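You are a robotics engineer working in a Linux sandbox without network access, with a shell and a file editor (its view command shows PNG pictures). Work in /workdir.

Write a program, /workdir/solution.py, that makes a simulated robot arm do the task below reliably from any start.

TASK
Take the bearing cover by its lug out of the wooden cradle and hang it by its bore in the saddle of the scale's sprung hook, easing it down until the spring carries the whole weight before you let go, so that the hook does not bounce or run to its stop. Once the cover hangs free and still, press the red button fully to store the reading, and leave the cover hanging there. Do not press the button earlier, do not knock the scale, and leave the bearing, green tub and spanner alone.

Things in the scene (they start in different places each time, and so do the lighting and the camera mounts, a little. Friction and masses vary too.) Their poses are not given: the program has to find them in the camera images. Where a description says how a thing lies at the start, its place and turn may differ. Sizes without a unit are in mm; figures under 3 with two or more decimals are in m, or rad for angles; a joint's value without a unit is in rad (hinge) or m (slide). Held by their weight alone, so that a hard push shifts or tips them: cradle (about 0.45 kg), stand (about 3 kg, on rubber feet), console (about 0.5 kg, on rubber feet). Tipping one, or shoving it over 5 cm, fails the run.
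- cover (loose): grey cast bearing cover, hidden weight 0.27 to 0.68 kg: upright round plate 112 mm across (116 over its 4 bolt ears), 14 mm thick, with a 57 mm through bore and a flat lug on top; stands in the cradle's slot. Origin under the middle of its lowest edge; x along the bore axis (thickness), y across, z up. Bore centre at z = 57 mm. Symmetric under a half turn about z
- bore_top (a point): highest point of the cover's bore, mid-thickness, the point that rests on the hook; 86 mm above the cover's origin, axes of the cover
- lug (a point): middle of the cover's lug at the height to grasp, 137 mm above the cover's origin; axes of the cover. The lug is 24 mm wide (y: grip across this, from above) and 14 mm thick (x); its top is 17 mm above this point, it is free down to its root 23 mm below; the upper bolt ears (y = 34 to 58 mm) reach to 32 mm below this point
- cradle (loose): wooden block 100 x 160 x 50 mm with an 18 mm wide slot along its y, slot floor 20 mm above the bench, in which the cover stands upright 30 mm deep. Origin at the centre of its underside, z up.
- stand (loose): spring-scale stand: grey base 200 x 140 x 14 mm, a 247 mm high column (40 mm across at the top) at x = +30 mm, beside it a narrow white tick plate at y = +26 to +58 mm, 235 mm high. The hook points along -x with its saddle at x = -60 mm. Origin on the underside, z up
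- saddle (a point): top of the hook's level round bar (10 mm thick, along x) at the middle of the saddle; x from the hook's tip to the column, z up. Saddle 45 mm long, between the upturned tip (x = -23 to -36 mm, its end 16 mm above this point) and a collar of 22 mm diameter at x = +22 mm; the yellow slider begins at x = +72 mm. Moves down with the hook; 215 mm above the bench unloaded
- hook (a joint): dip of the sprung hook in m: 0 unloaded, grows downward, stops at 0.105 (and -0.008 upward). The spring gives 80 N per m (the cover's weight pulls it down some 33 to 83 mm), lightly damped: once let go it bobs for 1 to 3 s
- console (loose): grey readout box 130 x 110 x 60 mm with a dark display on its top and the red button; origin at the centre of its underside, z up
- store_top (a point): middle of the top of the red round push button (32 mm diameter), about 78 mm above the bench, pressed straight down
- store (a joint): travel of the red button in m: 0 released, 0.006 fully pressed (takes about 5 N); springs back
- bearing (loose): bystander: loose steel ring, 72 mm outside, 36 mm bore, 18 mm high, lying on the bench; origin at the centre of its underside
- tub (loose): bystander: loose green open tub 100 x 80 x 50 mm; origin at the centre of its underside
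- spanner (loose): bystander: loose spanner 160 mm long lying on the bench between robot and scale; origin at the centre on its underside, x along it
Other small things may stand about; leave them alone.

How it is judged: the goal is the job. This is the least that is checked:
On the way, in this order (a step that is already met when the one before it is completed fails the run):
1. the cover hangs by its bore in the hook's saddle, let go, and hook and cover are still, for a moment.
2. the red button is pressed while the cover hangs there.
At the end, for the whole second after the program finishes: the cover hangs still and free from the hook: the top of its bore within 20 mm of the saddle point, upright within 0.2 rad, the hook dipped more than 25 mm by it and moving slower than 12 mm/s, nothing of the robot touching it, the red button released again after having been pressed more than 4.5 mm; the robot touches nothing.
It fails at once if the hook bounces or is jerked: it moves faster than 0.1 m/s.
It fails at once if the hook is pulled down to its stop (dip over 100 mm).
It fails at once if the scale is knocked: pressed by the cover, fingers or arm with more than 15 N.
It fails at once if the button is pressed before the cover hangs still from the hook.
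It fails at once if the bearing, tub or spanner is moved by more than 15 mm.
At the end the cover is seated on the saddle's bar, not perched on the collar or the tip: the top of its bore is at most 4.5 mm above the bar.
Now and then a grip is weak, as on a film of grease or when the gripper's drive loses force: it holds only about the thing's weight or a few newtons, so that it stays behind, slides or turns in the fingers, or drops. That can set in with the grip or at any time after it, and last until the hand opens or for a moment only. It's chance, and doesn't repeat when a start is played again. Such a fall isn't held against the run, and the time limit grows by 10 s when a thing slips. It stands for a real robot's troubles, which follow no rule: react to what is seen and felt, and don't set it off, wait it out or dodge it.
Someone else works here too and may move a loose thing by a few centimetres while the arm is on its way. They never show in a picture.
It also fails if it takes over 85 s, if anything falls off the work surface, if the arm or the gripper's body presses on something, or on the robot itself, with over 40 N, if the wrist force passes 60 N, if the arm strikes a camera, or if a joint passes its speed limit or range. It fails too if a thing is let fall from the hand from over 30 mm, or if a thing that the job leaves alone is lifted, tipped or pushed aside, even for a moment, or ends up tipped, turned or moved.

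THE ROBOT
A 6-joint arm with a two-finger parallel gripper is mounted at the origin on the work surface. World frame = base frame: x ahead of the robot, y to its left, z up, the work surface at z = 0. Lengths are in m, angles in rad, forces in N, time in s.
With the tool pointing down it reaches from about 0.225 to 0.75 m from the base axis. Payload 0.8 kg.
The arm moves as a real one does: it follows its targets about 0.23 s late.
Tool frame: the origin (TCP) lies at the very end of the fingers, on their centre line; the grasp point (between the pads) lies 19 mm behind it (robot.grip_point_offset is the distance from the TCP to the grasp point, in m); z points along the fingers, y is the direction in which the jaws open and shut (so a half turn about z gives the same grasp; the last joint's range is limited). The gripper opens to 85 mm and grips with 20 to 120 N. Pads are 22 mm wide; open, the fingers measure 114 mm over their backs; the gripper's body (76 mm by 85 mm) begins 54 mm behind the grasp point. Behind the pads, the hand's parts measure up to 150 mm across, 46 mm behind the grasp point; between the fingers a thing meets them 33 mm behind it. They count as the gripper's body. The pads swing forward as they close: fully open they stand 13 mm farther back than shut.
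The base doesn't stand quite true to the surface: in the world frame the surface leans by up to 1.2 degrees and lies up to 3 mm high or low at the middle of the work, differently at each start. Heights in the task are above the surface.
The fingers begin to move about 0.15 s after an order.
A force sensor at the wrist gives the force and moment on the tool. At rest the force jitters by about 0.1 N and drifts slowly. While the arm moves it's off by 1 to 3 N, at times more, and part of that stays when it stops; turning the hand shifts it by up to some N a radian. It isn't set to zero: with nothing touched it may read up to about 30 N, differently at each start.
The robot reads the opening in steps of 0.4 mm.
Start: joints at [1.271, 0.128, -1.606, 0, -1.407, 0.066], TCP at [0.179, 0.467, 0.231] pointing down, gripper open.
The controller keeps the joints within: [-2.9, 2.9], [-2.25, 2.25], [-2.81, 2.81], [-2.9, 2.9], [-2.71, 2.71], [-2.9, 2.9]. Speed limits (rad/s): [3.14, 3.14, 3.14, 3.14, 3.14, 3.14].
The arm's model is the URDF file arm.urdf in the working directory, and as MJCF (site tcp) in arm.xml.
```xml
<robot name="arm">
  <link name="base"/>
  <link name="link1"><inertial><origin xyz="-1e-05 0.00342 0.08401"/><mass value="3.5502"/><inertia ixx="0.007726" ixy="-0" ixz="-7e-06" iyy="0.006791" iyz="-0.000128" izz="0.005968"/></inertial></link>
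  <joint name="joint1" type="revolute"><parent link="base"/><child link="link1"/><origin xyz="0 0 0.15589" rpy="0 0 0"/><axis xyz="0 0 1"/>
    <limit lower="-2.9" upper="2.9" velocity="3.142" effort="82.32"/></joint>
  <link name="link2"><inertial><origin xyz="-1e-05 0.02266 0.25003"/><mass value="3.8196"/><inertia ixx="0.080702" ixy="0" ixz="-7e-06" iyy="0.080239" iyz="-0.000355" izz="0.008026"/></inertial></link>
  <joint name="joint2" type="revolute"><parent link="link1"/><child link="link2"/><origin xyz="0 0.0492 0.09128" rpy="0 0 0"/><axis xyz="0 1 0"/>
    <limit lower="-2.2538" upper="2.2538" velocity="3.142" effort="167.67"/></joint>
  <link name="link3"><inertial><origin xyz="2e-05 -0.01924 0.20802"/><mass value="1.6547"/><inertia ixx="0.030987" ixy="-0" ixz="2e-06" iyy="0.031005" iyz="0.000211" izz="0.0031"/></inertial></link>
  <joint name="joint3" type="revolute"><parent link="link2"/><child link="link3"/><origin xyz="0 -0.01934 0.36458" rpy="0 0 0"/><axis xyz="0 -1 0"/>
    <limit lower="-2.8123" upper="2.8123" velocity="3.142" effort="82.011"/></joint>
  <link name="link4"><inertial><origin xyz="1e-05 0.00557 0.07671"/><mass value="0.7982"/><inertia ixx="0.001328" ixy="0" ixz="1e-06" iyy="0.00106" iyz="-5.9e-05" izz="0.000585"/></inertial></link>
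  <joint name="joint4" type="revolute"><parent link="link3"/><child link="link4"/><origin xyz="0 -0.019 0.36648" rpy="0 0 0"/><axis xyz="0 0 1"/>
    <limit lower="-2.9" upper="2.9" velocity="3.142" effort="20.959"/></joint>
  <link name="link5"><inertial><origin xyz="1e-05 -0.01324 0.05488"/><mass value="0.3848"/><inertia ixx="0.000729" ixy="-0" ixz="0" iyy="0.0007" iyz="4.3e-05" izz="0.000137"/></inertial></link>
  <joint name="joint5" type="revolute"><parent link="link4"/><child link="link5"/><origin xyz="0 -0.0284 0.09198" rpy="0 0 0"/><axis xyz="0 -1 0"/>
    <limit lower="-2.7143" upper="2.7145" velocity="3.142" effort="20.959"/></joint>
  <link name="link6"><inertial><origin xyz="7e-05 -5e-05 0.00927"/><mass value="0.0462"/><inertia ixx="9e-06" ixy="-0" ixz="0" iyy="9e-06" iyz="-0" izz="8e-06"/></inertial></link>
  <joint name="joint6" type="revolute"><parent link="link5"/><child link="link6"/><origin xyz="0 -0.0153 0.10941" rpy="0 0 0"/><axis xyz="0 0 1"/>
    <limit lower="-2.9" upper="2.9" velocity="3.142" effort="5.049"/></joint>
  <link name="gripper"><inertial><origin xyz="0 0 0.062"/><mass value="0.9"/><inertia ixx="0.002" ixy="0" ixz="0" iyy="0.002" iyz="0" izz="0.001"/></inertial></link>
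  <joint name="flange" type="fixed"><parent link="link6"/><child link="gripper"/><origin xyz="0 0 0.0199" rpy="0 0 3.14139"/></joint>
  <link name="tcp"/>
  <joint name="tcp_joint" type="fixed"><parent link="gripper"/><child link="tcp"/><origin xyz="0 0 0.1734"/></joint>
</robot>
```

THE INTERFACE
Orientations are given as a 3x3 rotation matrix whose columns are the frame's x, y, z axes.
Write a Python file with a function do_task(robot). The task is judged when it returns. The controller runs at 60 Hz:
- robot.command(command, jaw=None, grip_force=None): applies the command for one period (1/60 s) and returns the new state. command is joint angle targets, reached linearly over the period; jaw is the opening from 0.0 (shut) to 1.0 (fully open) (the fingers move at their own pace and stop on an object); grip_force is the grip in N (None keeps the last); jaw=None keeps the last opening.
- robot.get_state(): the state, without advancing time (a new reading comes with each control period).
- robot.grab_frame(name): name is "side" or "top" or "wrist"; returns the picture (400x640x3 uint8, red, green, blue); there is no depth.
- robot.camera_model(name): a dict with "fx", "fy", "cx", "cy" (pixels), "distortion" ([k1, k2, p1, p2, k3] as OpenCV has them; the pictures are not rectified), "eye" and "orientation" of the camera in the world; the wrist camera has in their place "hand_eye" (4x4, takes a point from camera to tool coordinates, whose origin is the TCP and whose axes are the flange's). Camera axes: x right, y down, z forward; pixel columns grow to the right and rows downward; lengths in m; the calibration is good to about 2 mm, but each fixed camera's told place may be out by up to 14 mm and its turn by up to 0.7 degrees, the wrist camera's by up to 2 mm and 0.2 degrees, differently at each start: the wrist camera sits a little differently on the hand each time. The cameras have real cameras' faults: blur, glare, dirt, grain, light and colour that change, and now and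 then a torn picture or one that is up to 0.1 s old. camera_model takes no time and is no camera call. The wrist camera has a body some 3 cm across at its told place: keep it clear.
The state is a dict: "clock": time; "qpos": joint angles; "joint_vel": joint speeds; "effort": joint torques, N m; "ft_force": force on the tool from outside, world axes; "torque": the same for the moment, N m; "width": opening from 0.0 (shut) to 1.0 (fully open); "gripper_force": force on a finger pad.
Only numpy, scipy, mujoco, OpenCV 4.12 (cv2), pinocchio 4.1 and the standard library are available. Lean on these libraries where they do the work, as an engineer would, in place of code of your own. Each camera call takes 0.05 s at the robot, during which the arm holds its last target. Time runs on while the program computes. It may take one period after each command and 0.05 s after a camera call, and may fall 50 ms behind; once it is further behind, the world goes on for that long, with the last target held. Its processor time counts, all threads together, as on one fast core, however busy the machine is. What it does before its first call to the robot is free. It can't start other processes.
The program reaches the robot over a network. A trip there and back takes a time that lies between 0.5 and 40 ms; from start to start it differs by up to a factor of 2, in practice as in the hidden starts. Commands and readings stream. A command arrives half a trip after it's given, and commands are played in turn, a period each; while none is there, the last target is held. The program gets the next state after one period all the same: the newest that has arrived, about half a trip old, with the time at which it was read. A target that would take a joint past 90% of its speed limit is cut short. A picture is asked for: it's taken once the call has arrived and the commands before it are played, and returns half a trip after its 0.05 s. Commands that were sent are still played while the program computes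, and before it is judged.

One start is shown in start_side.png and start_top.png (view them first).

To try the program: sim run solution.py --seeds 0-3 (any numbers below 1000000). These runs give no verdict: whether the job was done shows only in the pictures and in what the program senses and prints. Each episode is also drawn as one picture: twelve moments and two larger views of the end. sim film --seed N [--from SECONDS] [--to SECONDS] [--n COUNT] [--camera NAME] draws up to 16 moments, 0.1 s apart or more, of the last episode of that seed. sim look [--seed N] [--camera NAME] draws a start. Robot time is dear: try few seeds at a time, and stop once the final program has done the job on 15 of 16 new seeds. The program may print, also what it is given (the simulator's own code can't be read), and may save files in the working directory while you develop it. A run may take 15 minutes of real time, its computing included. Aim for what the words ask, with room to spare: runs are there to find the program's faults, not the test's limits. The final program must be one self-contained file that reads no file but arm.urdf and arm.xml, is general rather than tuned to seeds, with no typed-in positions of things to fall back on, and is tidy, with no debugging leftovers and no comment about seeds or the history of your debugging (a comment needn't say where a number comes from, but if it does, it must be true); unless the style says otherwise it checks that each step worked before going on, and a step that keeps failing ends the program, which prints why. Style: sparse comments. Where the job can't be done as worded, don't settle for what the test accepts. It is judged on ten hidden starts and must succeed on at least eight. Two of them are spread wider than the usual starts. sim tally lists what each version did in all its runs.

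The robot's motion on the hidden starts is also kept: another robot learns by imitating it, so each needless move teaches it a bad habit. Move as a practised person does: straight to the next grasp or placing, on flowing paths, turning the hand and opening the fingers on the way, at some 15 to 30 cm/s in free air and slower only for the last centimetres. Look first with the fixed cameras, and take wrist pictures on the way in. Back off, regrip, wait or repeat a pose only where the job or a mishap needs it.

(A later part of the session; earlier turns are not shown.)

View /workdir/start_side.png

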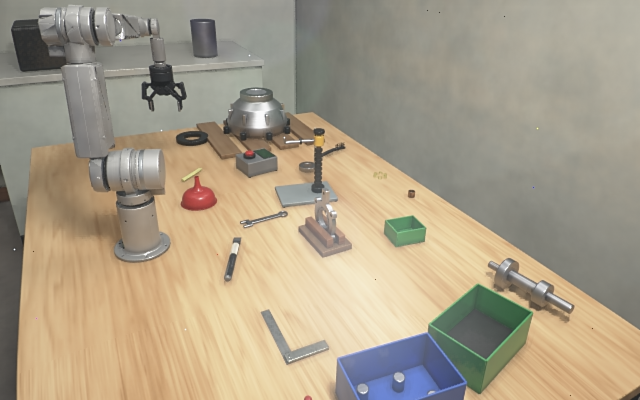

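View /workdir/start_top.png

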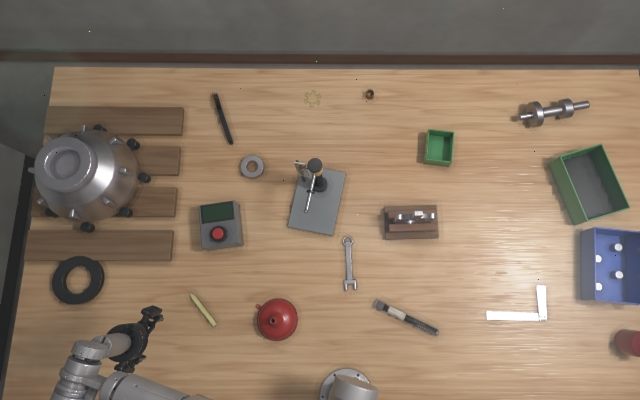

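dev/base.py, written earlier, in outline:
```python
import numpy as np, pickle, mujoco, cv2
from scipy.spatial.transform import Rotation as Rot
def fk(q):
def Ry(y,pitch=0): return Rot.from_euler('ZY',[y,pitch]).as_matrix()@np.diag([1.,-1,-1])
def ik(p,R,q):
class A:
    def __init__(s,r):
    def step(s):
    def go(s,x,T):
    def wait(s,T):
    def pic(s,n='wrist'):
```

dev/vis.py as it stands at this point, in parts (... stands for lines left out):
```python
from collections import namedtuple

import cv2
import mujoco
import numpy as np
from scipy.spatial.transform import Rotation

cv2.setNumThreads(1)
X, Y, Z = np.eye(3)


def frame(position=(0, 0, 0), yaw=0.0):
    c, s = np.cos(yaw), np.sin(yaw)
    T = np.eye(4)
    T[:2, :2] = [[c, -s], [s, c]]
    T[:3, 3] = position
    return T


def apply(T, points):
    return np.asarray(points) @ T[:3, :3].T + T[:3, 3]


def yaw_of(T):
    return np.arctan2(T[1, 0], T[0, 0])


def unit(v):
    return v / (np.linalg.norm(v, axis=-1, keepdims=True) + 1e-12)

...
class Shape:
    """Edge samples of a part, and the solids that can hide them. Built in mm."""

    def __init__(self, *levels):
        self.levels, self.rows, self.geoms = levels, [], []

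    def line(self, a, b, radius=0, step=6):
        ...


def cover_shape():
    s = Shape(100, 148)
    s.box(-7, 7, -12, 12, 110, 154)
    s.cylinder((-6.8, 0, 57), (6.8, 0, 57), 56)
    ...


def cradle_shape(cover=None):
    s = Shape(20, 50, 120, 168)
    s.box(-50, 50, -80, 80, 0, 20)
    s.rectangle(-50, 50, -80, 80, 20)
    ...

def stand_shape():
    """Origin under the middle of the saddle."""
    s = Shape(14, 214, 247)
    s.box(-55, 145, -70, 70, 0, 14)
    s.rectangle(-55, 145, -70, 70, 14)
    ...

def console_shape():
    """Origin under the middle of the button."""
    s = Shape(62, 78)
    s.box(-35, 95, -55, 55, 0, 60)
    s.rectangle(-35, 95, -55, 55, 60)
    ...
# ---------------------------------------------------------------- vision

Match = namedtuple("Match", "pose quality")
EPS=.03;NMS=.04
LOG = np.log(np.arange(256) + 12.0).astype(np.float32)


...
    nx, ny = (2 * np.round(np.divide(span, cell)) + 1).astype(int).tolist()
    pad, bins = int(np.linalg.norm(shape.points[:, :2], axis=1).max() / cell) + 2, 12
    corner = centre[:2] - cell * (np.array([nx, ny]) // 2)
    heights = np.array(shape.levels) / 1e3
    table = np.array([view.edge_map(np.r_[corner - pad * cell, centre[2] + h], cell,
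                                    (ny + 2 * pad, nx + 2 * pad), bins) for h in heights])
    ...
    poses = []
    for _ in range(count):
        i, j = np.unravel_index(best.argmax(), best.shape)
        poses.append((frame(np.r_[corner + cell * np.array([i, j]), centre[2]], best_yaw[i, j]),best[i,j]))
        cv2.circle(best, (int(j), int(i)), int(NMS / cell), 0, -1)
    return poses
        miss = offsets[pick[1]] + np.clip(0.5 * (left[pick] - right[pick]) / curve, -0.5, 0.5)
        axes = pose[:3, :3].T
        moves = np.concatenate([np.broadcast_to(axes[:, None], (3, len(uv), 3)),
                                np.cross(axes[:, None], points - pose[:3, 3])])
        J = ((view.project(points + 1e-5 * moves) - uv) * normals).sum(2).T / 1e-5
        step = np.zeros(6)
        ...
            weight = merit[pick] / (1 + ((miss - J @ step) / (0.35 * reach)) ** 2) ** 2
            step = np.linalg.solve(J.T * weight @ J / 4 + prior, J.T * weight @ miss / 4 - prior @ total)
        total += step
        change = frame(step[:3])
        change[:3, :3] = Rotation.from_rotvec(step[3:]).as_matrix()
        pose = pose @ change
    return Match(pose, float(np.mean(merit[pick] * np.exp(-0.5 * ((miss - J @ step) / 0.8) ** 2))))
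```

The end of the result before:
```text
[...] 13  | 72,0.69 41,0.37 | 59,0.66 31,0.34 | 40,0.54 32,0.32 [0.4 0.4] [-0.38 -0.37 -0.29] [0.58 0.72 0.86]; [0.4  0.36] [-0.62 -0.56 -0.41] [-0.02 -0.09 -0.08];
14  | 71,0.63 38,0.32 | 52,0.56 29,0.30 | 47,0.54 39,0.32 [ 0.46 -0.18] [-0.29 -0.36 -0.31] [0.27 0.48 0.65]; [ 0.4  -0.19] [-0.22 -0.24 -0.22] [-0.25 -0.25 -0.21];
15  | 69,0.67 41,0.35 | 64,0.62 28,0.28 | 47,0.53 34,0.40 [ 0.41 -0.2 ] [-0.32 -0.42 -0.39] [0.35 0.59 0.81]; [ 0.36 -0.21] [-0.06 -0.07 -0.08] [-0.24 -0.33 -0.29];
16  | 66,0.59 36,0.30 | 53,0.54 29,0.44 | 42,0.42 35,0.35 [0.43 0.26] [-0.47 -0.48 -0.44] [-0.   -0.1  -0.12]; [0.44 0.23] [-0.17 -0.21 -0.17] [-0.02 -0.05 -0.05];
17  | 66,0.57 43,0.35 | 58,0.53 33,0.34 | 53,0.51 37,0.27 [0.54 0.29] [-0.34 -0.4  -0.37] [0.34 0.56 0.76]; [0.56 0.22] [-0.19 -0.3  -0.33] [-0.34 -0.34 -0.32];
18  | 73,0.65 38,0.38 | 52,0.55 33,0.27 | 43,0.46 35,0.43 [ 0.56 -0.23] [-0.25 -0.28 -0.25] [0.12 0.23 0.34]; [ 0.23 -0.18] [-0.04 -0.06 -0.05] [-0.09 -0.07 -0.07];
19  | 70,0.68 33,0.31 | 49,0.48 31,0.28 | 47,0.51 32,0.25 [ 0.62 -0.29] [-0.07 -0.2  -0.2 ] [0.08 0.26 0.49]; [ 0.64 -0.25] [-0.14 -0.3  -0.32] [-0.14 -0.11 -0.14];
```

```bash
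cd /workdir; python - <<'E'
s=open('dev/vis.py').read()
s=s.replace('EPS=.03;NMS=.04\n','').replace('EPS','0.02').replace('NMS','0.03')
s=s.replace("poses.append((frame(np.r_[corner + cell * np.array([i, j]), centre[2]], best_yaw[i, j]),best[i,j]))","poses.append(frame(np.r_[corner + cell * np.array([i, j]), centre[2]], best_yaw[i, j]))")
s=s.replace('''    def __init__(self, *levels):
        self.levels, self.rows, self.geoms = levels, [], []''','''    def __init__(self, levels, pivot=0):
        self.levels, self.pivot = np.divide(levels, 1e3), pivot * Z / 1e3
        self.rows, self.geoms = [], []''').replace('heights = np.array(shape.levels) / 1e3','heights = shape.levels')
s=s.replace('Shape(100, 148)','Shape((100, 148), pivot=137)').replace('Shape(20, 50, 120, 168)','Shape((20, 50, 120, 168))').replace('Shape(14, 214, 247)','Shape((14, 214, 247))').replace('Shape(62, 78)','Shape((62, 78))')
s=s.replace("points - pose[:3, 3])])","points - apply(pose, shape.pivot))])")
s=s.replace('''        change = frame(step[:3])
        change[:3, :3] = Rotation.from_rotvec(step[3:]).as_matrix()
        pose = pose @ change''','''        pose = pose @ frame(shape.pivot + step[:3]) @ turn(step[3:]) @ frame(-shape.pivot)''')
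s=s.replace('''def apply(''','''def turn(vector):
    T = np.eye(4)
    T[:3, :3] = cv2.Rodrigues(np.asarray(vector, float))[0]
    return T


def apply(''',1)
s=s.replace('from collections import namedtuple\n','"""Hang the bearing cover on the spring scale and store the reading."""\nfrom collections import namedtuple\nfrom pathlib import Path\n')
s+='''

def best(matches):
    return max(matches, key=lambda m: m.quality)


def wood_and_steel(view, pose):
    """0 to 1: the cradle is darker than the bench but no greener, and the cover is bluer than it."""
    def colour(points):
        uv = view.project(apply(pose, np.divide(points, 1e3))).astype(np.float32)
        return np.median(np.log(cv2.remap(view.image, uv[None], None, cv2.INTER_LINEAR)[0] + 12), axis=0)

    ys = np.linspace(-60, 60, 7)
    wood = colour([(x, y, z) for x, z in ((-41, 20), (-20, 50), (20, 50), (41, 20)) for y in ys])
    bench = colour([p for y in ys for s in (-1, 1) for p in ((75 * s, 1.3 * y, 0), (0.8 * y, 105 * s, 0))])
    steel = colour([(0, s * y, z) for y, z in ((47, 125), (30, 124), (22, 128), (5, 174)) for s in (-1, 1)])
    (red, green, _), tint = wood - bench, steel - wood
    darker, bluer, warm = np.clip([-green / 0.15, (tint[2] - tint[0]) / 0.15, 2 + (red - green) / 0.08], 0, 1)
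    return warm * (darker + bluer) / 2


def survey(view):
    """Console, stand and cradle anywhere within reach, from the top camera."""
    found = []
    for name, shape in (("console", CONSOLE), ("stand", STAND), ("cradle", CRADLE)):
        poses = search(view, shape, np.array([0.48, 0, 0]), (0.26, 0.48), np.arange(-13, 14) * 0.12, 0.005, 16)
        poses = [p for p in poses if all(np.linalg.norm(p[:3, 3] - apply(f, 0.04 * X)) > 0.11 for f in found)]
        matches = [fit(view, shape, p, FROM_AFAR, (3, 2, 2)) for p in poses[:6 if shape is CRADLE else 3]]
        if shape is CRADLE:
            matches = [Match(m.pose, m.quality * (0.3 + wood_and_steel(view, m.pose))) for m in matches]
        if not matches or best(matches).quality < 0.2:
            raise Mishap(f"the top camera does not show the {name}")
        found.append(best(matches).pose)
    return found


def refind(view, shape, guess, sigma=ON_BENCH, span=0.07):
    """A part on the bench that may have been moved by some centimetres from guess."""
    poses = search(view, shape, guess[:3, 3], (span, span), yaw_of(guess) + np.arange(-5, 6) * 0.07, 0.004, 2)
    wanted = 0.8 * len(view.outline(shape, guess)[0]) + 1
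    matches = [fit(view, shape, p, sigma) for p in [guess] + poses]
    return best(Match(m.pose, m.quality * min(1, len(view.outline(shape, m.pose)[0]) / wanted)) for m in matches)


# ---------------------------------------------------------------- motion

class Mishap(Exception):
    pass


def bezier(points, n=40):
    t, layer = np.linspace(0, 1, n)[:, None], [np.asarray(p, float) for p in points]
    while len(layer) > 1:
        layer = [a + t * (b - a) for a, b in zip(layer, layer[1:])]
    curve = layer[0]
    along = np.r_[0, np.cumsum(np.linalg.norm(np.diff(curve, axis=0), axis=1) + 1e-9)]
    return np.array([np.interp(t[:, 0] * along[-1], along, c) for c in curve.T]).T, along[-1]


def rotation_between(a, b):
    return Rotation.from_matrix(b[:3, :3] @ a[:3, :3].T).as_rotvec()


class Stroke:
    """A displacement with smooth ramps. Strokes add up, so overlapping ones blend."""

    def __init__(self, start, points, rotation, speed, ramp):
        self.curve, length = bezier(points)
        self.start, self.rotation = start, rotation
        self.cruise = max(length / speed, np.linalg.norm(rotation) / TURN_RATE, 0.05)
        self.ramp = ramp
        if self.cruise < ramp:
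            self.cruise = self.ramp = np.sqrt(self.cruise * ramp)
        self.end = start + self.cruise + self.ramp

    def add_to(self, pose, time):
        def ramped(t):
            u = min(max(t / self.ramp, 0), 1)
            return self.ramp * (u ** 3 - u ** 4 / 2) + max(t - self.ramp, 0)

        share = min((ramped(time - self.start) - ramped(time - self.start - self.cruise)) / self.cruise, 1)
        i, rest = divmod(max(share, 0) * (len(self.curve) - 1 - 1e-9), 1)
        moved = turn(share * self.rotation) @ pose
        moved[:3, 3] = pose[:3, 3] + self.curve[int(i)] * (1 - rest) + self.curve[int(i) + 1] * rest
        return moved


class Arm:
    def __init__(self, robot):
        self.model = mujoco.MjModel.from_xml_path("arm.xml")
        self.data = mujoco.MjData(self.model)
        self.robot, self.states = robot, [robot.get_state()]
        self.q = np.array(self.state["qpos"])
        self.origin = self.target = self.goal = self.forward(self.q)
        self.strokes, self.time, self.behind = [], 0.0, 0.0
        self.jaw, self.grip, self.cameras, self.watch = 1.0, GRIP, {}, None
        for name in ("top", "wrist"):
            c = robot.camera_model(name)
            K = np.array([[c["fx"], 0, c["cx"]], [0, c["fy"], c["cy"]], [0, 0, 1]])
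            maps = cv2.initUndistortRectifyMap(K, np.array(c["distortion"]), None, K, (640, 400), cv2.CV_16SC2)
            mount = c["hand_eye"] if name == "wrist" else np.r_[np.c_[c["orientation"], c["eye"]], [[0, 0, 0, 1]]]
            self.cameras[name] = K, maps, np.array(mount)

    @property
    def state(self):
        return self.states[-1]

    @property
    def pose(self):
        return self.forward(self.state["qpos"])

    @property
    def remaining(self):
        return max([s.end for s in self.strokes], default=self.time) - self.time

    def forward(self, q):
        self.data.qpos[:] = q
        mujoco.mj_kinematics(self.model, self.data)
        T = frame(self.data.site_xpos[0])
        T[:3, :3] = self.data.site_xmat[0].reshape(3, 3)
        return T

    def inverse(self, pose, q, steps=3):
        J = np.zeros((6, 6))
        for _ in range(steps):
            now = self.forward(q)
            mujoco.mj_comPos(self.model, self.data)
            mujoco.mj_jacSite(self.model, self.data, J[:3], J[3:], 0)
            error = np.r_[pose[:3, 3] - now[:3, 3], rotation_between(now, pose)]
            q = q + np.linalg.solve(J.T @ J + 1e-5 * np.eye(6), J.T @ error)
            q = np.clip(q, *(self.model.jnt_range + (0.03, -0.03)).T)
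        return q

    def move(self, goal, speed=FAST, via=(), delay=0.0, ramp=0.45):
        """Schedule a stroke from the present goal to a new one; via are its Bezier handles."""
        start = self.goal[:3, 3]
        points = [p - start for p in (start, *via, goal[:3, 3])]
        self.strokes.append(Stroke(self.time + max(delay, 0), points, rotation_between(self.goal, goal), speed, ramp))
        self.goal = goal

    def halt(self, pose=None):
        self.origin = self.goal = self.target if pose is None else pose
        self.strokes = []

    def step(self):
        catch_up = min(self.behind, 2 * PERIOD)
        self.behind -= catch_up
        self.time += PERIOD + catch_up
        while self.strokes and self.strokes[0].end <= self.time:
            self.origin = self.strokes.pop(0).add_to(self.origin, self.time)
        self.target = self.origin
        for stroke in self.strokes:
            self.target = stroke.add_to(self.target, self.time)
        self.q = self.inverse(self.target, self.q)
        self.states.append(self.robot.command(self.q, self.jaw, self.grip))
        if self.watch:
            self.watch()

    def wait(self, seconds):
        for _ in range(round(seconds / PERIOD)):
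            self.step()

    def run_until(self, distance, point=None):
        """Go on until the hand is within distance of point (by default the goal), or has stopped."""
        point = self.goal[:3, 3] if point is None else point
        idle = 0.0
        while np.linalg.norm(self.pose[:3, 3] - point) > distance and idle < 0.5:
            self.step()
            idle += PERIOD * (not self.strokes)

    def finish(self, settle=0.35):
        while self.strokes:
            self.step()
        self.wait(settle)

    def force(self, seconds):
        return np.mean([s["ft_force"] for s in self.states[-max(1, round(seconds / PERIOD)):]], axis=0)

    def look(self, name="wrist", floor=None):
        K, maps, mount = self.cameras[name]
        before = self.state
        picture = cv2.remap(self.robot.grab_frame(name), *maps, cv2.INTER_LINEAR)
        after = self.robot.get_state()
        self.states.append(after)
        self.behind = min(after["clock"] - before["clock"], 0.07) if self.strokes else 0.0
        share = np.clip(1 - PICTURE_AGE / max(after["clock"] - before["clock"], PERIOD), 0, 1)
        tool = self.forward(before["qpos"] + share * (after["qpos"] - before["qpos"]))
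        view = View(picture, K, tool @ mount if name == "wrist" else mount, floor)
        view.tool = tool
        return view


# ---------------------------------------------------------------- clearance

def beads(a, b, radius):
    n = int(np.linalg.norm(np.subtract(b, a)) / 15) + 2
    return np.c_[np.linspace(a, b, n), np.full(n, radius)] / 1e3


def placed(pose, spheres):
    return np.c_[apply(pose, spheres[:, :3]), spheres[:, 3]]


def hand_spheres(half_width):
    return np.r_[beads((0, -half_width, -12), (0, half_width, -12), 14),
                 beads((0, -half_width - 12, -60), (0, half_width + 12, -60), 28),
                 beads((0, 0, -105), (0, 0, -180), 48), beads((74, -23, -142), (40, -10, -150), 22)]


COVER_SPHERES = np.r_[beads((0, 0, 10), (0, 0, 146), 10), beads((-0, -47, 20), (0, -47, 94), 12),
                      beads((0, 47, 20), (0, 47, 94), 12), beads((0, -47, 94), (0, 47, 94), 12)]
STAND_SPHERES = np.r_[beads((-31, 0, 222), (70, 0, 215), 10), beads((90, 0, 30), (90, 0, 232), 24),
                      beads((85, 50, 100), (85, 50, 228), 12)]


def clearance(start, via, goal, body, obstacles):
    """Least gap between the spheres of body, carried along a stroke, and the obstacle spheres."""
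    curve, _ = bezier([start[:3, 3], *via, goal[:3, 3]], 20)
    rotation = rotation_between(start, goal)
    swept = np.concatenate([body[:, :3] @ (turn(share * rotation) @ start)[:3, :3].T + point
                            for share, point in zip(np.linspace(0, 1, 20), curve)])
    return (cdist(swept, obstacles[:, :3]) - np.tile(body[:, 3], 20)[:, None] - obstacles[:, 3]).min()


def first_clear(options, gap, wanted):
    """The first option whose gap is as wide as wanted, or else the nearly widest."""
    gaps = []
    for option in options:
        gaps.append(gap(option))
        if gaps[-1] >= wanted:
            return option
    return options[int(np.argmax(np.array(gaps) > max(gaps) - 0.004))]


# ---------------------------------------------------------------- the job

def raised(pose, height):
    return frame(height * Z) @ pose


def level(pose):
    return frame(pose[:3, 3], yaw_of(pose))


def apart(a, b):
    return np.linalg.norm(a[:3, 3] - b[:3, 3])


class Job:
    def __init__(self, robot):
        self.arm = Arm(robot)
        self.console, self.stand, self.cradle = attempt("finding the parts", lambda: survey(self.arm.look("top")))
        self.held = self.empty = self.weight = None

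    def arch(self, goal, body, obstacles, wanted, lead=0.0):
        """Handles of the lowest arch to goal that clears the obstacles and comes in from above."""
        a, b = self.arm.goal[:3, 3], goal[:3, 3]
        options = [(a + (0.3 - 5 * lead) * (b - a) * (1, 1, 0) + (lead + h) * Z,
                    b + 0.12 * (a - b) * (1, 1, 0) + (0.03 + h + 0.5 * max(a[2] - b[2], 0)) * Z)
                   for h in np.arange(0, 0.17, 0.02)]
        return first_clear(options, lambda via: clearance(self.arm.goal, via, goal, body, obstacles), wanted)

    def see_cover(self):
        view = self.arm.look(floor=330)
        cradle = refind(view, CRADLE, self.cradle)
        if cradle.quality < SEEN:
            return None
        self.cradle = cradle.pose
        cover = fit(view, COVER, cradle.pose @ frame(SLOT_FLOOR * Z), IN_SLOT)
        return cover.pose if cover.quality > SEEN else None

    def reach_cover(self):
        arm = self.arm
        above = level(self.cradle) @ frame((0, 0, SLOT_FLOOR + 0.075)) @ GRASP
        arm.move(above, via=self.arch(above, hand_spheres(45), placed(self.stand, STAND_SPHERES), 0.05))
        arm.jaw = OPEN
        arm.run_until(0.09)
        last = None
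        for _ in range(12):
            cover = self.see_cover()
            if cover is not None:
                grasp = cover @ GRASP
                if last is None:
                    arm.move(raised(grasp, 0.075), 0.15, ramp=0.3)
                    arm.move(grasp, 0.12, delay=arm.remaining - 0.4)
                else:
                    arm.move(grasp, 0.08, ramp=0.2)
                    if apart(grasp, last) < 0.003 and apart(grasp, arm.pose) < 0.06:
                        return arm.finish()
                last = grasp
            arm.wait(0.15)
            if last is not None:
                arm.run_until(0.05)
        raise Mishap("the wrist camera does not show the cover in the cradle")

    def in_hand(self, view, guess):
        """The cover in the tool frame, allowing for its having slid or swung between the pads."""
        match = fit(view, COVER, view.tool @ guess, IN_HAND)
        if match.quality < SURE:
            starts = [frame((0, 0, slide)) @ guess @ frame(COVER.pivot) @ turn(swing * Y) @ frame(-COVER.pivot)
                      for slide in (0, 0.008, 0.016, 0.024) for swing in (0, -0.12, 0.12)]
            match = best([match] + [fit(view, COVER, view.tool @ s, IN_HAND, (6, 3, 2)) for s in starts[1:]])
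        return Match(np.linalg.inv(view.tool) @ match.pose, match.quality)

    def take_cover(self):
        arm = self.arm
        self.reach_cover()
        arm.jaw, arm.grip = 0.0, GRIP
        arm.wait(0.2)
        self.empty = arm.force(0.25)[2]
        arm.wait(0.3)
        if abs(arm.state["width"] * STROKE - LUG_WIDTH) > 0.004:
            raise Mishap("the fingers did not close on the lug")
        grasp = arm.goal
        arm.move(raised(grasp, 0.012), 0.05, ramp=0.25)
        arm.finish(0.2)
        stand = refind(arm.look("top"), STAND, self.stand, FROM_AFAR)
        if stand.quality > 0.4:
            self.stand = stand.pose
        arm.wait(0.3)
        self.weight = self.empty - arm.force(0.25)[2]
        held = self.in_hand(arm.look(floor=330), np.linalg.inv(GRASP))
        self.held = held.pose
        slid = apply(held.pose, COVER.pivot)[2] - apply(np.linalg.inv(GRASP), COVER.pivot)[2]
        if held.quality < SEEN or slid > 0.005 or arm.state["gripper_force"] < 0.7 * GRIP or self.weight < 2:
            arm.move(grasp, 0.05, ramp=0.25)
            arm.finish(0.25)
            arm.jaw = OPEN
            arm.wait(0.3)
            raise Mishap("the grip is weak")

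    def hand_for(self, x, z):
        """Tool pose that puts the top of the bore at x along the hook and z above the unloaded saddle."""
        return self.stand @ frame((x, 0, SADDLE + z - BORE_TOP)) @ np.linalg.inv(self.held)

    def see_hook(self):
        view = self.arm.look(floor=330)
        held = self.in_hand(view, self.held)
        if held.quality > SEEN:
            self.held = held.pose
        view.floor = int(view.outline(COVER, view.tool @ self.held)[1][:, 1].min(initial=240)) - 3
        stand = refind(view, STAND, self.stand)
        if stand.quality < SURE:
            return None
        change = np.linalg.norm(apply(stand.pose, SADDLE * Z) - apply(self.stand, SADDLE * Z))
        self.stand = stand.pose
        return change

    def thread(self):
        arm = self.arm
        before = self.hand_for(-STANDOFF, THREADING)
        arm.move(raised(arm.goal, before[2, 3] - arm.goal[2, 3]), 0.18, ramp=0.4)
        a, b, back = arm.goal[:3, 3], before[:3, 3], -self.stand[:3, 0]
        options = [(a + 0.3 * (b - a) + d * back, a + 0.75 * (b - a) + (d + 0.015) * back) for d in np.arange(0, 0.15, 0.015)]
        body, stand = placed(self.held, COVER_SPHERES), placed(self.stand, STAND_SPHERES)
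        arm.move(before, via=first_clear(options, lambda via: clearance(arm.goal, via, before, body, stand), 0.05), delay=0.35)
        arm.run_until(0.09)
        standoff = STANDOFF
        for _ in range(12):
            change = self.see_hook()
            if change is not None:
                standoff = 0.07
                arm.move(self.hand_for(-standoff, THREADING), 0.12, ramp=0.3, delay=arm.remaining - 0.6)
                if change < 0.005 and apart(arm.pose, arm.goal) < 0.05:
                    break
            arm.wait(0.12)
        else:
            raise Mishap("the wrist camera does not show the hook")
        arm.move(self.hand_for(0, THREADING), 0.1, ramp=0.35, delay=arm.remaining - 0.35)
        arm.run_until(0.02)
        self.see_hook()
        arm.move(self.hand_for(0, THREADING), 0.05, ramp=0.25)

    def ease_down(self):
        arm = self.arm
        arm.move(self.hand_for(0, -min(self.weight / SPRING, MAX_DIP)), EASING, ramp=0.35, delay=arm.remaining - 0.3)
        arm.finish(0.3)
        arm.grip = 20.0
        arm.wait(0.35)
        self.before = arm.force(0.3)[2]

    def let_go(self):
        arm = self.arm
        arm.jaw = OPEN
        arm.wait(0.3)
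        cover, track = arm.pose @ self.held, []
        for _ in range(16):
            view = arm.look(floor=330)
            match = fit(view, COVER, cover, HANGING)
            cover = match.pose
            arm.wait(0.04)
        self.after = arm.force(0.3)[2]
        self.hung = cover

    def press(self):
        arm = self.arm
        obstacles = np.r_[placed(self.stand, STAND_SPHERES), placed(self.hung, COVER_SPHERES)]
        lug = apply(self.hung, 0.154 * Z)
        arm.move(raised(arm.goal, lug[2] + 0.02 - arm.goal[2, 3]), 0.15, ramp=0.35)

        def on_button(yaw, height=0.0):
            return frame(apply(self.console, BUTTON * Z) + height * Z, yaw) @ DOWN

        body = hand_spheres(10)
        yaws = [yaw_of(arm.goal) + d for d in (0, 0.4, -0.4, 0.8, -0.8, 1.2, -1.2)]
        yaw = first_clear(yaws, lambda y: clearance(on_button(y, 0.1), (), on_button(y), body, obstacles), 0.045)
        above = on_button(yaw, 0.05)
        arm.move(above, via=self.arch(above, body, obstacles, 0.03, lead=0.02), delay=arm.remaining - 0.25)
        while np.linalg.norm(arm.pose[:2, 3] - lug[:2]) < 0.05:
            arm.step()
        arm.jaw = 0.0
        arm.run_until(0.1)
        for _ in range(12):
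            console = refind(arm.look(floor=240), CONSOLE, self.console)
            if console.quality > SEEN:
                change, self.console = apart(console.pose, self.console), console.pose
                arm.move(on_button(yaw, 0.025), 0.12, ramp=0.3, delay=arm.remaining - 0.5)
                if change < 0.004 and apart(arm.pose, arm.goal) < 0.06:
                    break
            arm.wait(0.15)
        else:
            raise Mishap("the wrist camera does not show the button")
        arm.move(on_button(yaw, 0.004), 0.08, ramp=0.3, delay=arm.remaining - 0.3)
        arm.move(on_button(yaw, -0.014), 0.012, ramp=0.15, delay=arm.remaining - 0.15)
        arm.run_until(0.02)
        free = arm.force(0.15)[2]
        while arm.force(0.03)[2] - free < 9 and arm.strokes:
            arm.step()
        pressed = arm.force(0.03)[2] - free >= 9
        arm.halt(arm.pose)
        arm.wait(0.1)
        arm.move(raised(arm.goal, 0.05), 0.15, ramp=0.35)
        arm.finish(0.2)
        if not pressed:
            raise Mishap("the button did not reach its stop")


class Failure(Exception):
    pass


def attempt(what, step, tries=3):
    for _ in range(tries):
        try:
            return step()
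        except Mishap as mishap:
            print(f"{what}: {mishap}")
    raise Failure(f"{what} failed {tries} times")


def do_task(robot):
    try:
        job = Job(robot)
        attempt("taking the cover", job.take_cover)
        attempt("threading", job.thread, 1)
        job.ease_down()
        job.let_go()
        attempt("pressing", job.press, 1)
        print("The cover hangs from the hook and the reading is stored.")
    except Failure as failure:
        print(f"Stopped: {failure}")
'''
s=s.replace('from scipy.spatial.transform','from scipy.spatial.distance import cdist\nfrom scipy.spatial.transform').replace('from pathlib import Path\n','')
s=s.replace('X, Y, Z = np.eye(3)\n','''X, Y, Z = np.eye(3)
DOWN = np.diag([1.0, -1, -1, 1])

PERIOD, PICTURE_AGE = 1 / 60, 0.05
FAST, EASING, TURN_RATE = 0.27, 0.045, 1.0
STROKE, OPEN, GRIP = 0.085, 0.7, 80.0

SLOT_FLOOR, LUG_WIDTH, BORE_TOP, SADDLE, BUTTON = 0.020, 0.024, 0.086, 0.215, 0.078
SPRING, MAX_DIP = 80.0, 0.088
STANDOFF, THREADING = 0.11, 0.031
GRASP = DOWN + np.outer([0, 0, 0.119, 0], [0, 0, 0, 1])  # the tool in the cover's frame

# How far a fit may shift (m) and turn (rad) a part, about its own x, y and z.
FROM_AFAR = (0.01, 0.01, 0.002, 0.003, 0.003, 0.1)
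ON_BENCH = (0.02, 0.02, 0.01, 0.012, 0.012, 0.1)
IN_SLOT = (0.003, 0.006, 0.003, 0.04, 0.015, 0.02)
IN_HAND = (0.004, 0.002, 0.006, 0.015, 0.06, 0.015)
HANGING = (0.003, 0.005, 0.008, 0.08, 0.03, 0.05)
SEEN, SURE = 0.33, 0.45
''')
open('solution.py','w').write(s)
E
cat > dev/wrap.py <<'E'

# ======== dev recording
import pickle as _pk, time as _tm, traceback as _tb
_do=do_task;_R=dict(log=[],views=[],ev=[])
_look=Arm.look
def _l(s,name='wrist',floor=None):
    b=s.state;v=_look(s,name,floor);v.rec=dict(name=name,pic=v.picture,K=v.K,pose=v.pose,tool=v.tool,t0=b['clock'],t=s.state['clock'],q0=b['qpos'],q1=s.state['qpos'],fits=[]);_R['views'].append(v.rec);return v
Arm.look=_l
_fit=fit
def fit(view,shape,pose,*a,**k):
    m=_fit(view,shape,pose,*a,**k);view.rec['fits'].append(([n for n,v in globals().items() if v is shape][0],m.pose,m.quality,view.floor));return m
_step=Arm.step
def _s(s):
    w=s.watch;s.watch=None;_step(s);s.watch=w;_R['log'].append(dict(s.state,cmd=s.target[:3,3].copy(),qc=s.q,jaw=s.jaw))
    if w:w()
Arm.step=_s
def _w(n,f):
    def g(s,*a,**k):
        _R['job']=s
        if hasattr(s,'arm'):_R['ev'].append((n,s.arm.state['clock']))
        return f(s,*a,**k)
    return g
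for _n,_f in list(vars(Job).items()):
    if callable(_f):setattr(Job,_n,_w(_n,_f))
def do_task(robot):
    try:_do(robot)
    except Exception:_tb.print_exc()
    j=_R.pop('job');_R['j']={k:v for k,v in vars(j).items() if isinstance(v,(float,np.ndarray,np.floating,list))}
    f='runs/r%d.pkl'%(_tm.time_ns()//1000%10**10);_pk.dump(_R,open(f,'wb'));print(f,{k:round(float(v),2) for k,v in _R['j'].items() if isinstance(v,float)})
E
mkdir -p runs; cat > dev/run.sh <<'E'
#!/bin/bash
# run.sh seeds [extra]
cat solution.py $2 dev/wrap.py > dev/cur.py; sim run dev/cur.py --seeds $1 | tee dev/last.txt | grep -v 'drawn\|printed:' | sed 's/peaks (.*limit)//'
python - <<'P'
import re,os
for b in re.split(r'(?m)^(?=seed \d+:)',open('dev/last.txt').read())[1:]:
    m=re.search(r'runs/r\d+.pkl',b)
    if m: os.rename(m[0],'runs/%s.pkl'%re.match(r'seed (\d+)',b)[1])
P
E
chmod +x dev/run.sh
cat > dev/show.py <<'E'
import sys;sys.path.insert(0,'dev');sys.path.insert(0,'.')
from base import *;import solution as V;from ov import *;from plot import plot
np.set_printoptions(precision=4,suppress=True,linewidth=200)
d=pickle.load(open(f'runs/{sys.argv[1]}.pkl','rb'));a,b=map(float,sys.argv[2:4]) if len(sys.argv)>2 else (0,999)
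print(' '.join('%s@%.1f'%e for e in d['ev'] if e[0] not in('hand_for','in_hand','arch')))
L=[l for l in d['log'] if a<l['clock']<b];g=lambda k:np.array([l[k] for l in L]);t=g('clock');P=np.array([fk(q)[0] for q in g('qpos')]);F=g('ft_force')
sp=np.r_[0,np.linalg.norm(np.diff(P,axis=0),axis=1)/np.maximum(np.diff(t),1e-3)]
plot(t,[('pos',P-P.mean(0)),('speed',sp),('Fxy',(F-F[:10].mean(0))[:,:2]),('Fz',F[:,2]-F[:10,2].mean()),('w',np.c_[g('width'),g('jaw'),g('gripper_force')/100])])
A=[]
for r in d['views']:
    if not a<r['t']<b:continue
    v=V.View(r['pic'],r['K'],r['pose']);it=[];o='%.2f %s'%(r['t'],r['name'])
    for n in dict.fromkeys(f[0] for f in r['fits']):
        f=max([f for f in r['fits'] if f[0]==n],key=lambda f:f[2]);sh=getattr(V,n);it.append((sh,f[1]))
        o+=' | %s q%.2f %s %s'%(n,f[2],V.apply(f[1],{'STAND':.215,'COVER':.137,'CONSOLE':.078}.get(n,0)*V.Z),Rot.from_matrix(f[1][:3,:3]).as_euler('xyz').round(3))
        if n=='COVER':o+=' hand %s'%(V.apply(np.linalg.inv(r['tool'])@f[1],sh.pivot)*1e3).round(1)
    print(o);im=overlay(v,it,1)[:360,80:560].copy();cv2.putText(im,'%.2f'%r['t'],(5,20),0,.6,(0,255,255),2);A.append(im)
if len(A)>20:A=[A[int(i)] for i in np.linspace(0,len(A)-1,20)]
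if A:grid(A,4,'m2.png')
E
dev/run.sh 1; python dev/show.py 1
```

View /workdir/m.png

View /workdir/m2.png

```text
seed 1: ran (20.75 s, 0.28 s of it while the program computed)
  : {'wrist_N': 21.79, 'joint_speed': 0.45}
    The cover hangs from the hook and the reading is stored.
    runs/r8053650150.pkl {'empty': -7.43, 'weight': 6.82, 'before': -7.51, 'after': -7.56}
1 run
take_cover@0.1 reach_cover@0.1 see_cover@3.3 see_cover@4.0 thread@6.4 see_hook@8.3 see_hook@8.5 see_hook@8.7 see_hook@8.9 see_hook@9.8 ease_down@9.9 let_go@13.4 press@15.3
0.06 top | CONSOLE q0.65 [0.3478 0.3401 0.0779] [ 0.    -0.     0.388] | STAND q0.55 [0.4541 0.0256 0.215 ] [ 0.     0.    -0.269] | CRADLE q0.72 [ 0.5277 -0.217   0.    ] [0.    0.    0.796]
3.38 wrist | CRADLE q0.44 [ 0.5404 -0.2381 -0.0009] [ 0.003 -0.005  0.787] | COVER q0.51 [ 0.5407 -0.2397  0.1557] [ 0.018 -0.005  0.782] hand [-32.7  89.  103.8]
4.11 wrist | CRADLE q0.52 [ 0.5395 -0.2381 -0.0023] [ 0.011 -0.006  0.786] | COVER q0.59 [ 0.5401 -0.2401  0.1539] [ 0.013 -0.001  0.783] hand [-1.5  1.9 31.3]
6.06 top | STAND q0.57 [0.4539 0.0257 0.215 ] [ 0.001  0.    -0.27 ]
6.42 wrist | COVER q0.53 [ 0.5389 -0.2412  0.1633] [ 0.011 -0.015  0.785] hand [ -1.7   0.1 -15.6]
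8.34 wrist | COVER q0.48 [ 0.3511 -0.0297  0.2996] [ 0.009 -0.004 -0.009] hand [ -2.1   0.2 -15.2] | STAND q0.27 [0.4597 0.005  0.2152] [-0.001  0.    -0.187]
8.53 wrist | COVER q0.45 [0.3392 0.0109 0.2996] [ 0.008 -0.002 -0.128] hand [ -2.    0.2 -15.6] | STAND q0.61 [0.4624 0.0066 0.2106] [-0.     0.    -0.247]
8.75 wrist | COVER q0.47 [0.3422 0.0434 0.2987] [ 0.008  0.    -0.226] hand [ -2.1   0.3 -15.4] | STAND q0.51 [0.4624 0.0054 0.2152] [-0.005  0.001 -0.248]
8.93 wrist | COVER q0.46 [0.3497 0.0496 0.2984] [ 0.009  0.003 -0.254] hand [ -2.    0.3 -15.7] | STAND q0.55 [0.4627 0.0055 0.2167] [-0.005  0.001 -0.243]
9.91 wrist | COVER q0.47 [0.4454 0.0106 0.2999] [-0.002  0.009 -0.244] hand [ -1.3   0.2 -16.7] | STAND q0.61 [0.4655 0.0051 0.2178] [-0.007  0.007 -0.243]
13.81 wrist | COVER q0.44 [0.4664 0.0059 0.185 ] [-0.037  0.014 -0.243] hand [ -1.   -0.8 -18. ]
13.91 wrist | COVER q0.45 [0.466  0.006  0.1833] [-0.035  0.01  -0.239] hand [ -1.3  -0.8 -16.4]
14.01 wrist | COVER q0.46 [0.4667 0.0057 0.1824] [-0.025  0.015 -0.239] hand [ -0.6  -0.8 -15.4]
14.11 wrist | COVER q0.49 [0.4668 0.0049 0.182 ] [-0.012  0.022 -0.242] hand [ -0.3  -0.  -15. ]
14.21 wrist | COVER q0.49 [0.467  0.0051 0.1827] [-0.019  0.023 -0.243] hand [ -0.2  -0.3 -15.7]
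14.31 wrist | COVER q0.47 [0.4673 0.0056 0.1846] [-0.033  0.024 -0.246] hand [  0.   -0.8 -17.7]
14.41 wrist | COVER q0.47 [0.4672 0.0058 0.1853] [-0.031  0.018 -0.244] hand [ -0.2  -0.9 -18.3]
14.51 wrist | COVER q0.49 [0.4669 0.0057 0.1839] [-0.027  0.018 -0.241] hand [ -0.4  -0.8 -17. ]
14.60 wrist | COVER q0.47 [0.4667 0.0055 0.1834] [-0.021  0.015 -0.238] hand [ -0.6  -0.5 -16.5]
14.70 wrist | COVER q0.49 [0.466  0.005  0.1829] [-0.016  0.011 -0.24 ] hand [ -1.1   0.1 -16. ]
14.79 wrist | COVER q0.49 [0.4663 0.0055 0.1834] [-0.026  0.013 -0.239] hand [ -1.   -0.4 -16.5]
14.89 wrist | COVER q0.49 [0.4666 0.0055 0.1843] [-0.025  0.017 -0.239] hand [ -0.6  -0.5 -17.4]
14.99 wrist | COVER q0.49 [0.4668 0.0053 0.184 ] [-0.023  0.019 -0.243] hand [ -0.4  -0.4 -17. ]
15.09 wrist | COVER q0.50 [0.4672 0.0055 0.1837] [-0.027  0.024 -0.243] hand [ -0.1  -0.7 -16.8]
15.19 wrist | COVER q0.50 [0.4674 0.0058 0.1836] [-0.031  0.026 -0.242] hand [  0.1  -1.  -16.6]
15.29 wrist | COVER q0.50 [0.4675 0.0059 0.1834] [-0.034  0.026 -0.242] hand [  0.1  -1.1 -16.5]
17.36 wrist | CONSOLE q0.41 [0.359  0.3207 0.077 ] [ 0.001 -0.002  0.375]
17.57 wrist | CONSOLE q0.40 [0.3583 0.3214 0.0746] [-0.002  0.002  0.373]
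```

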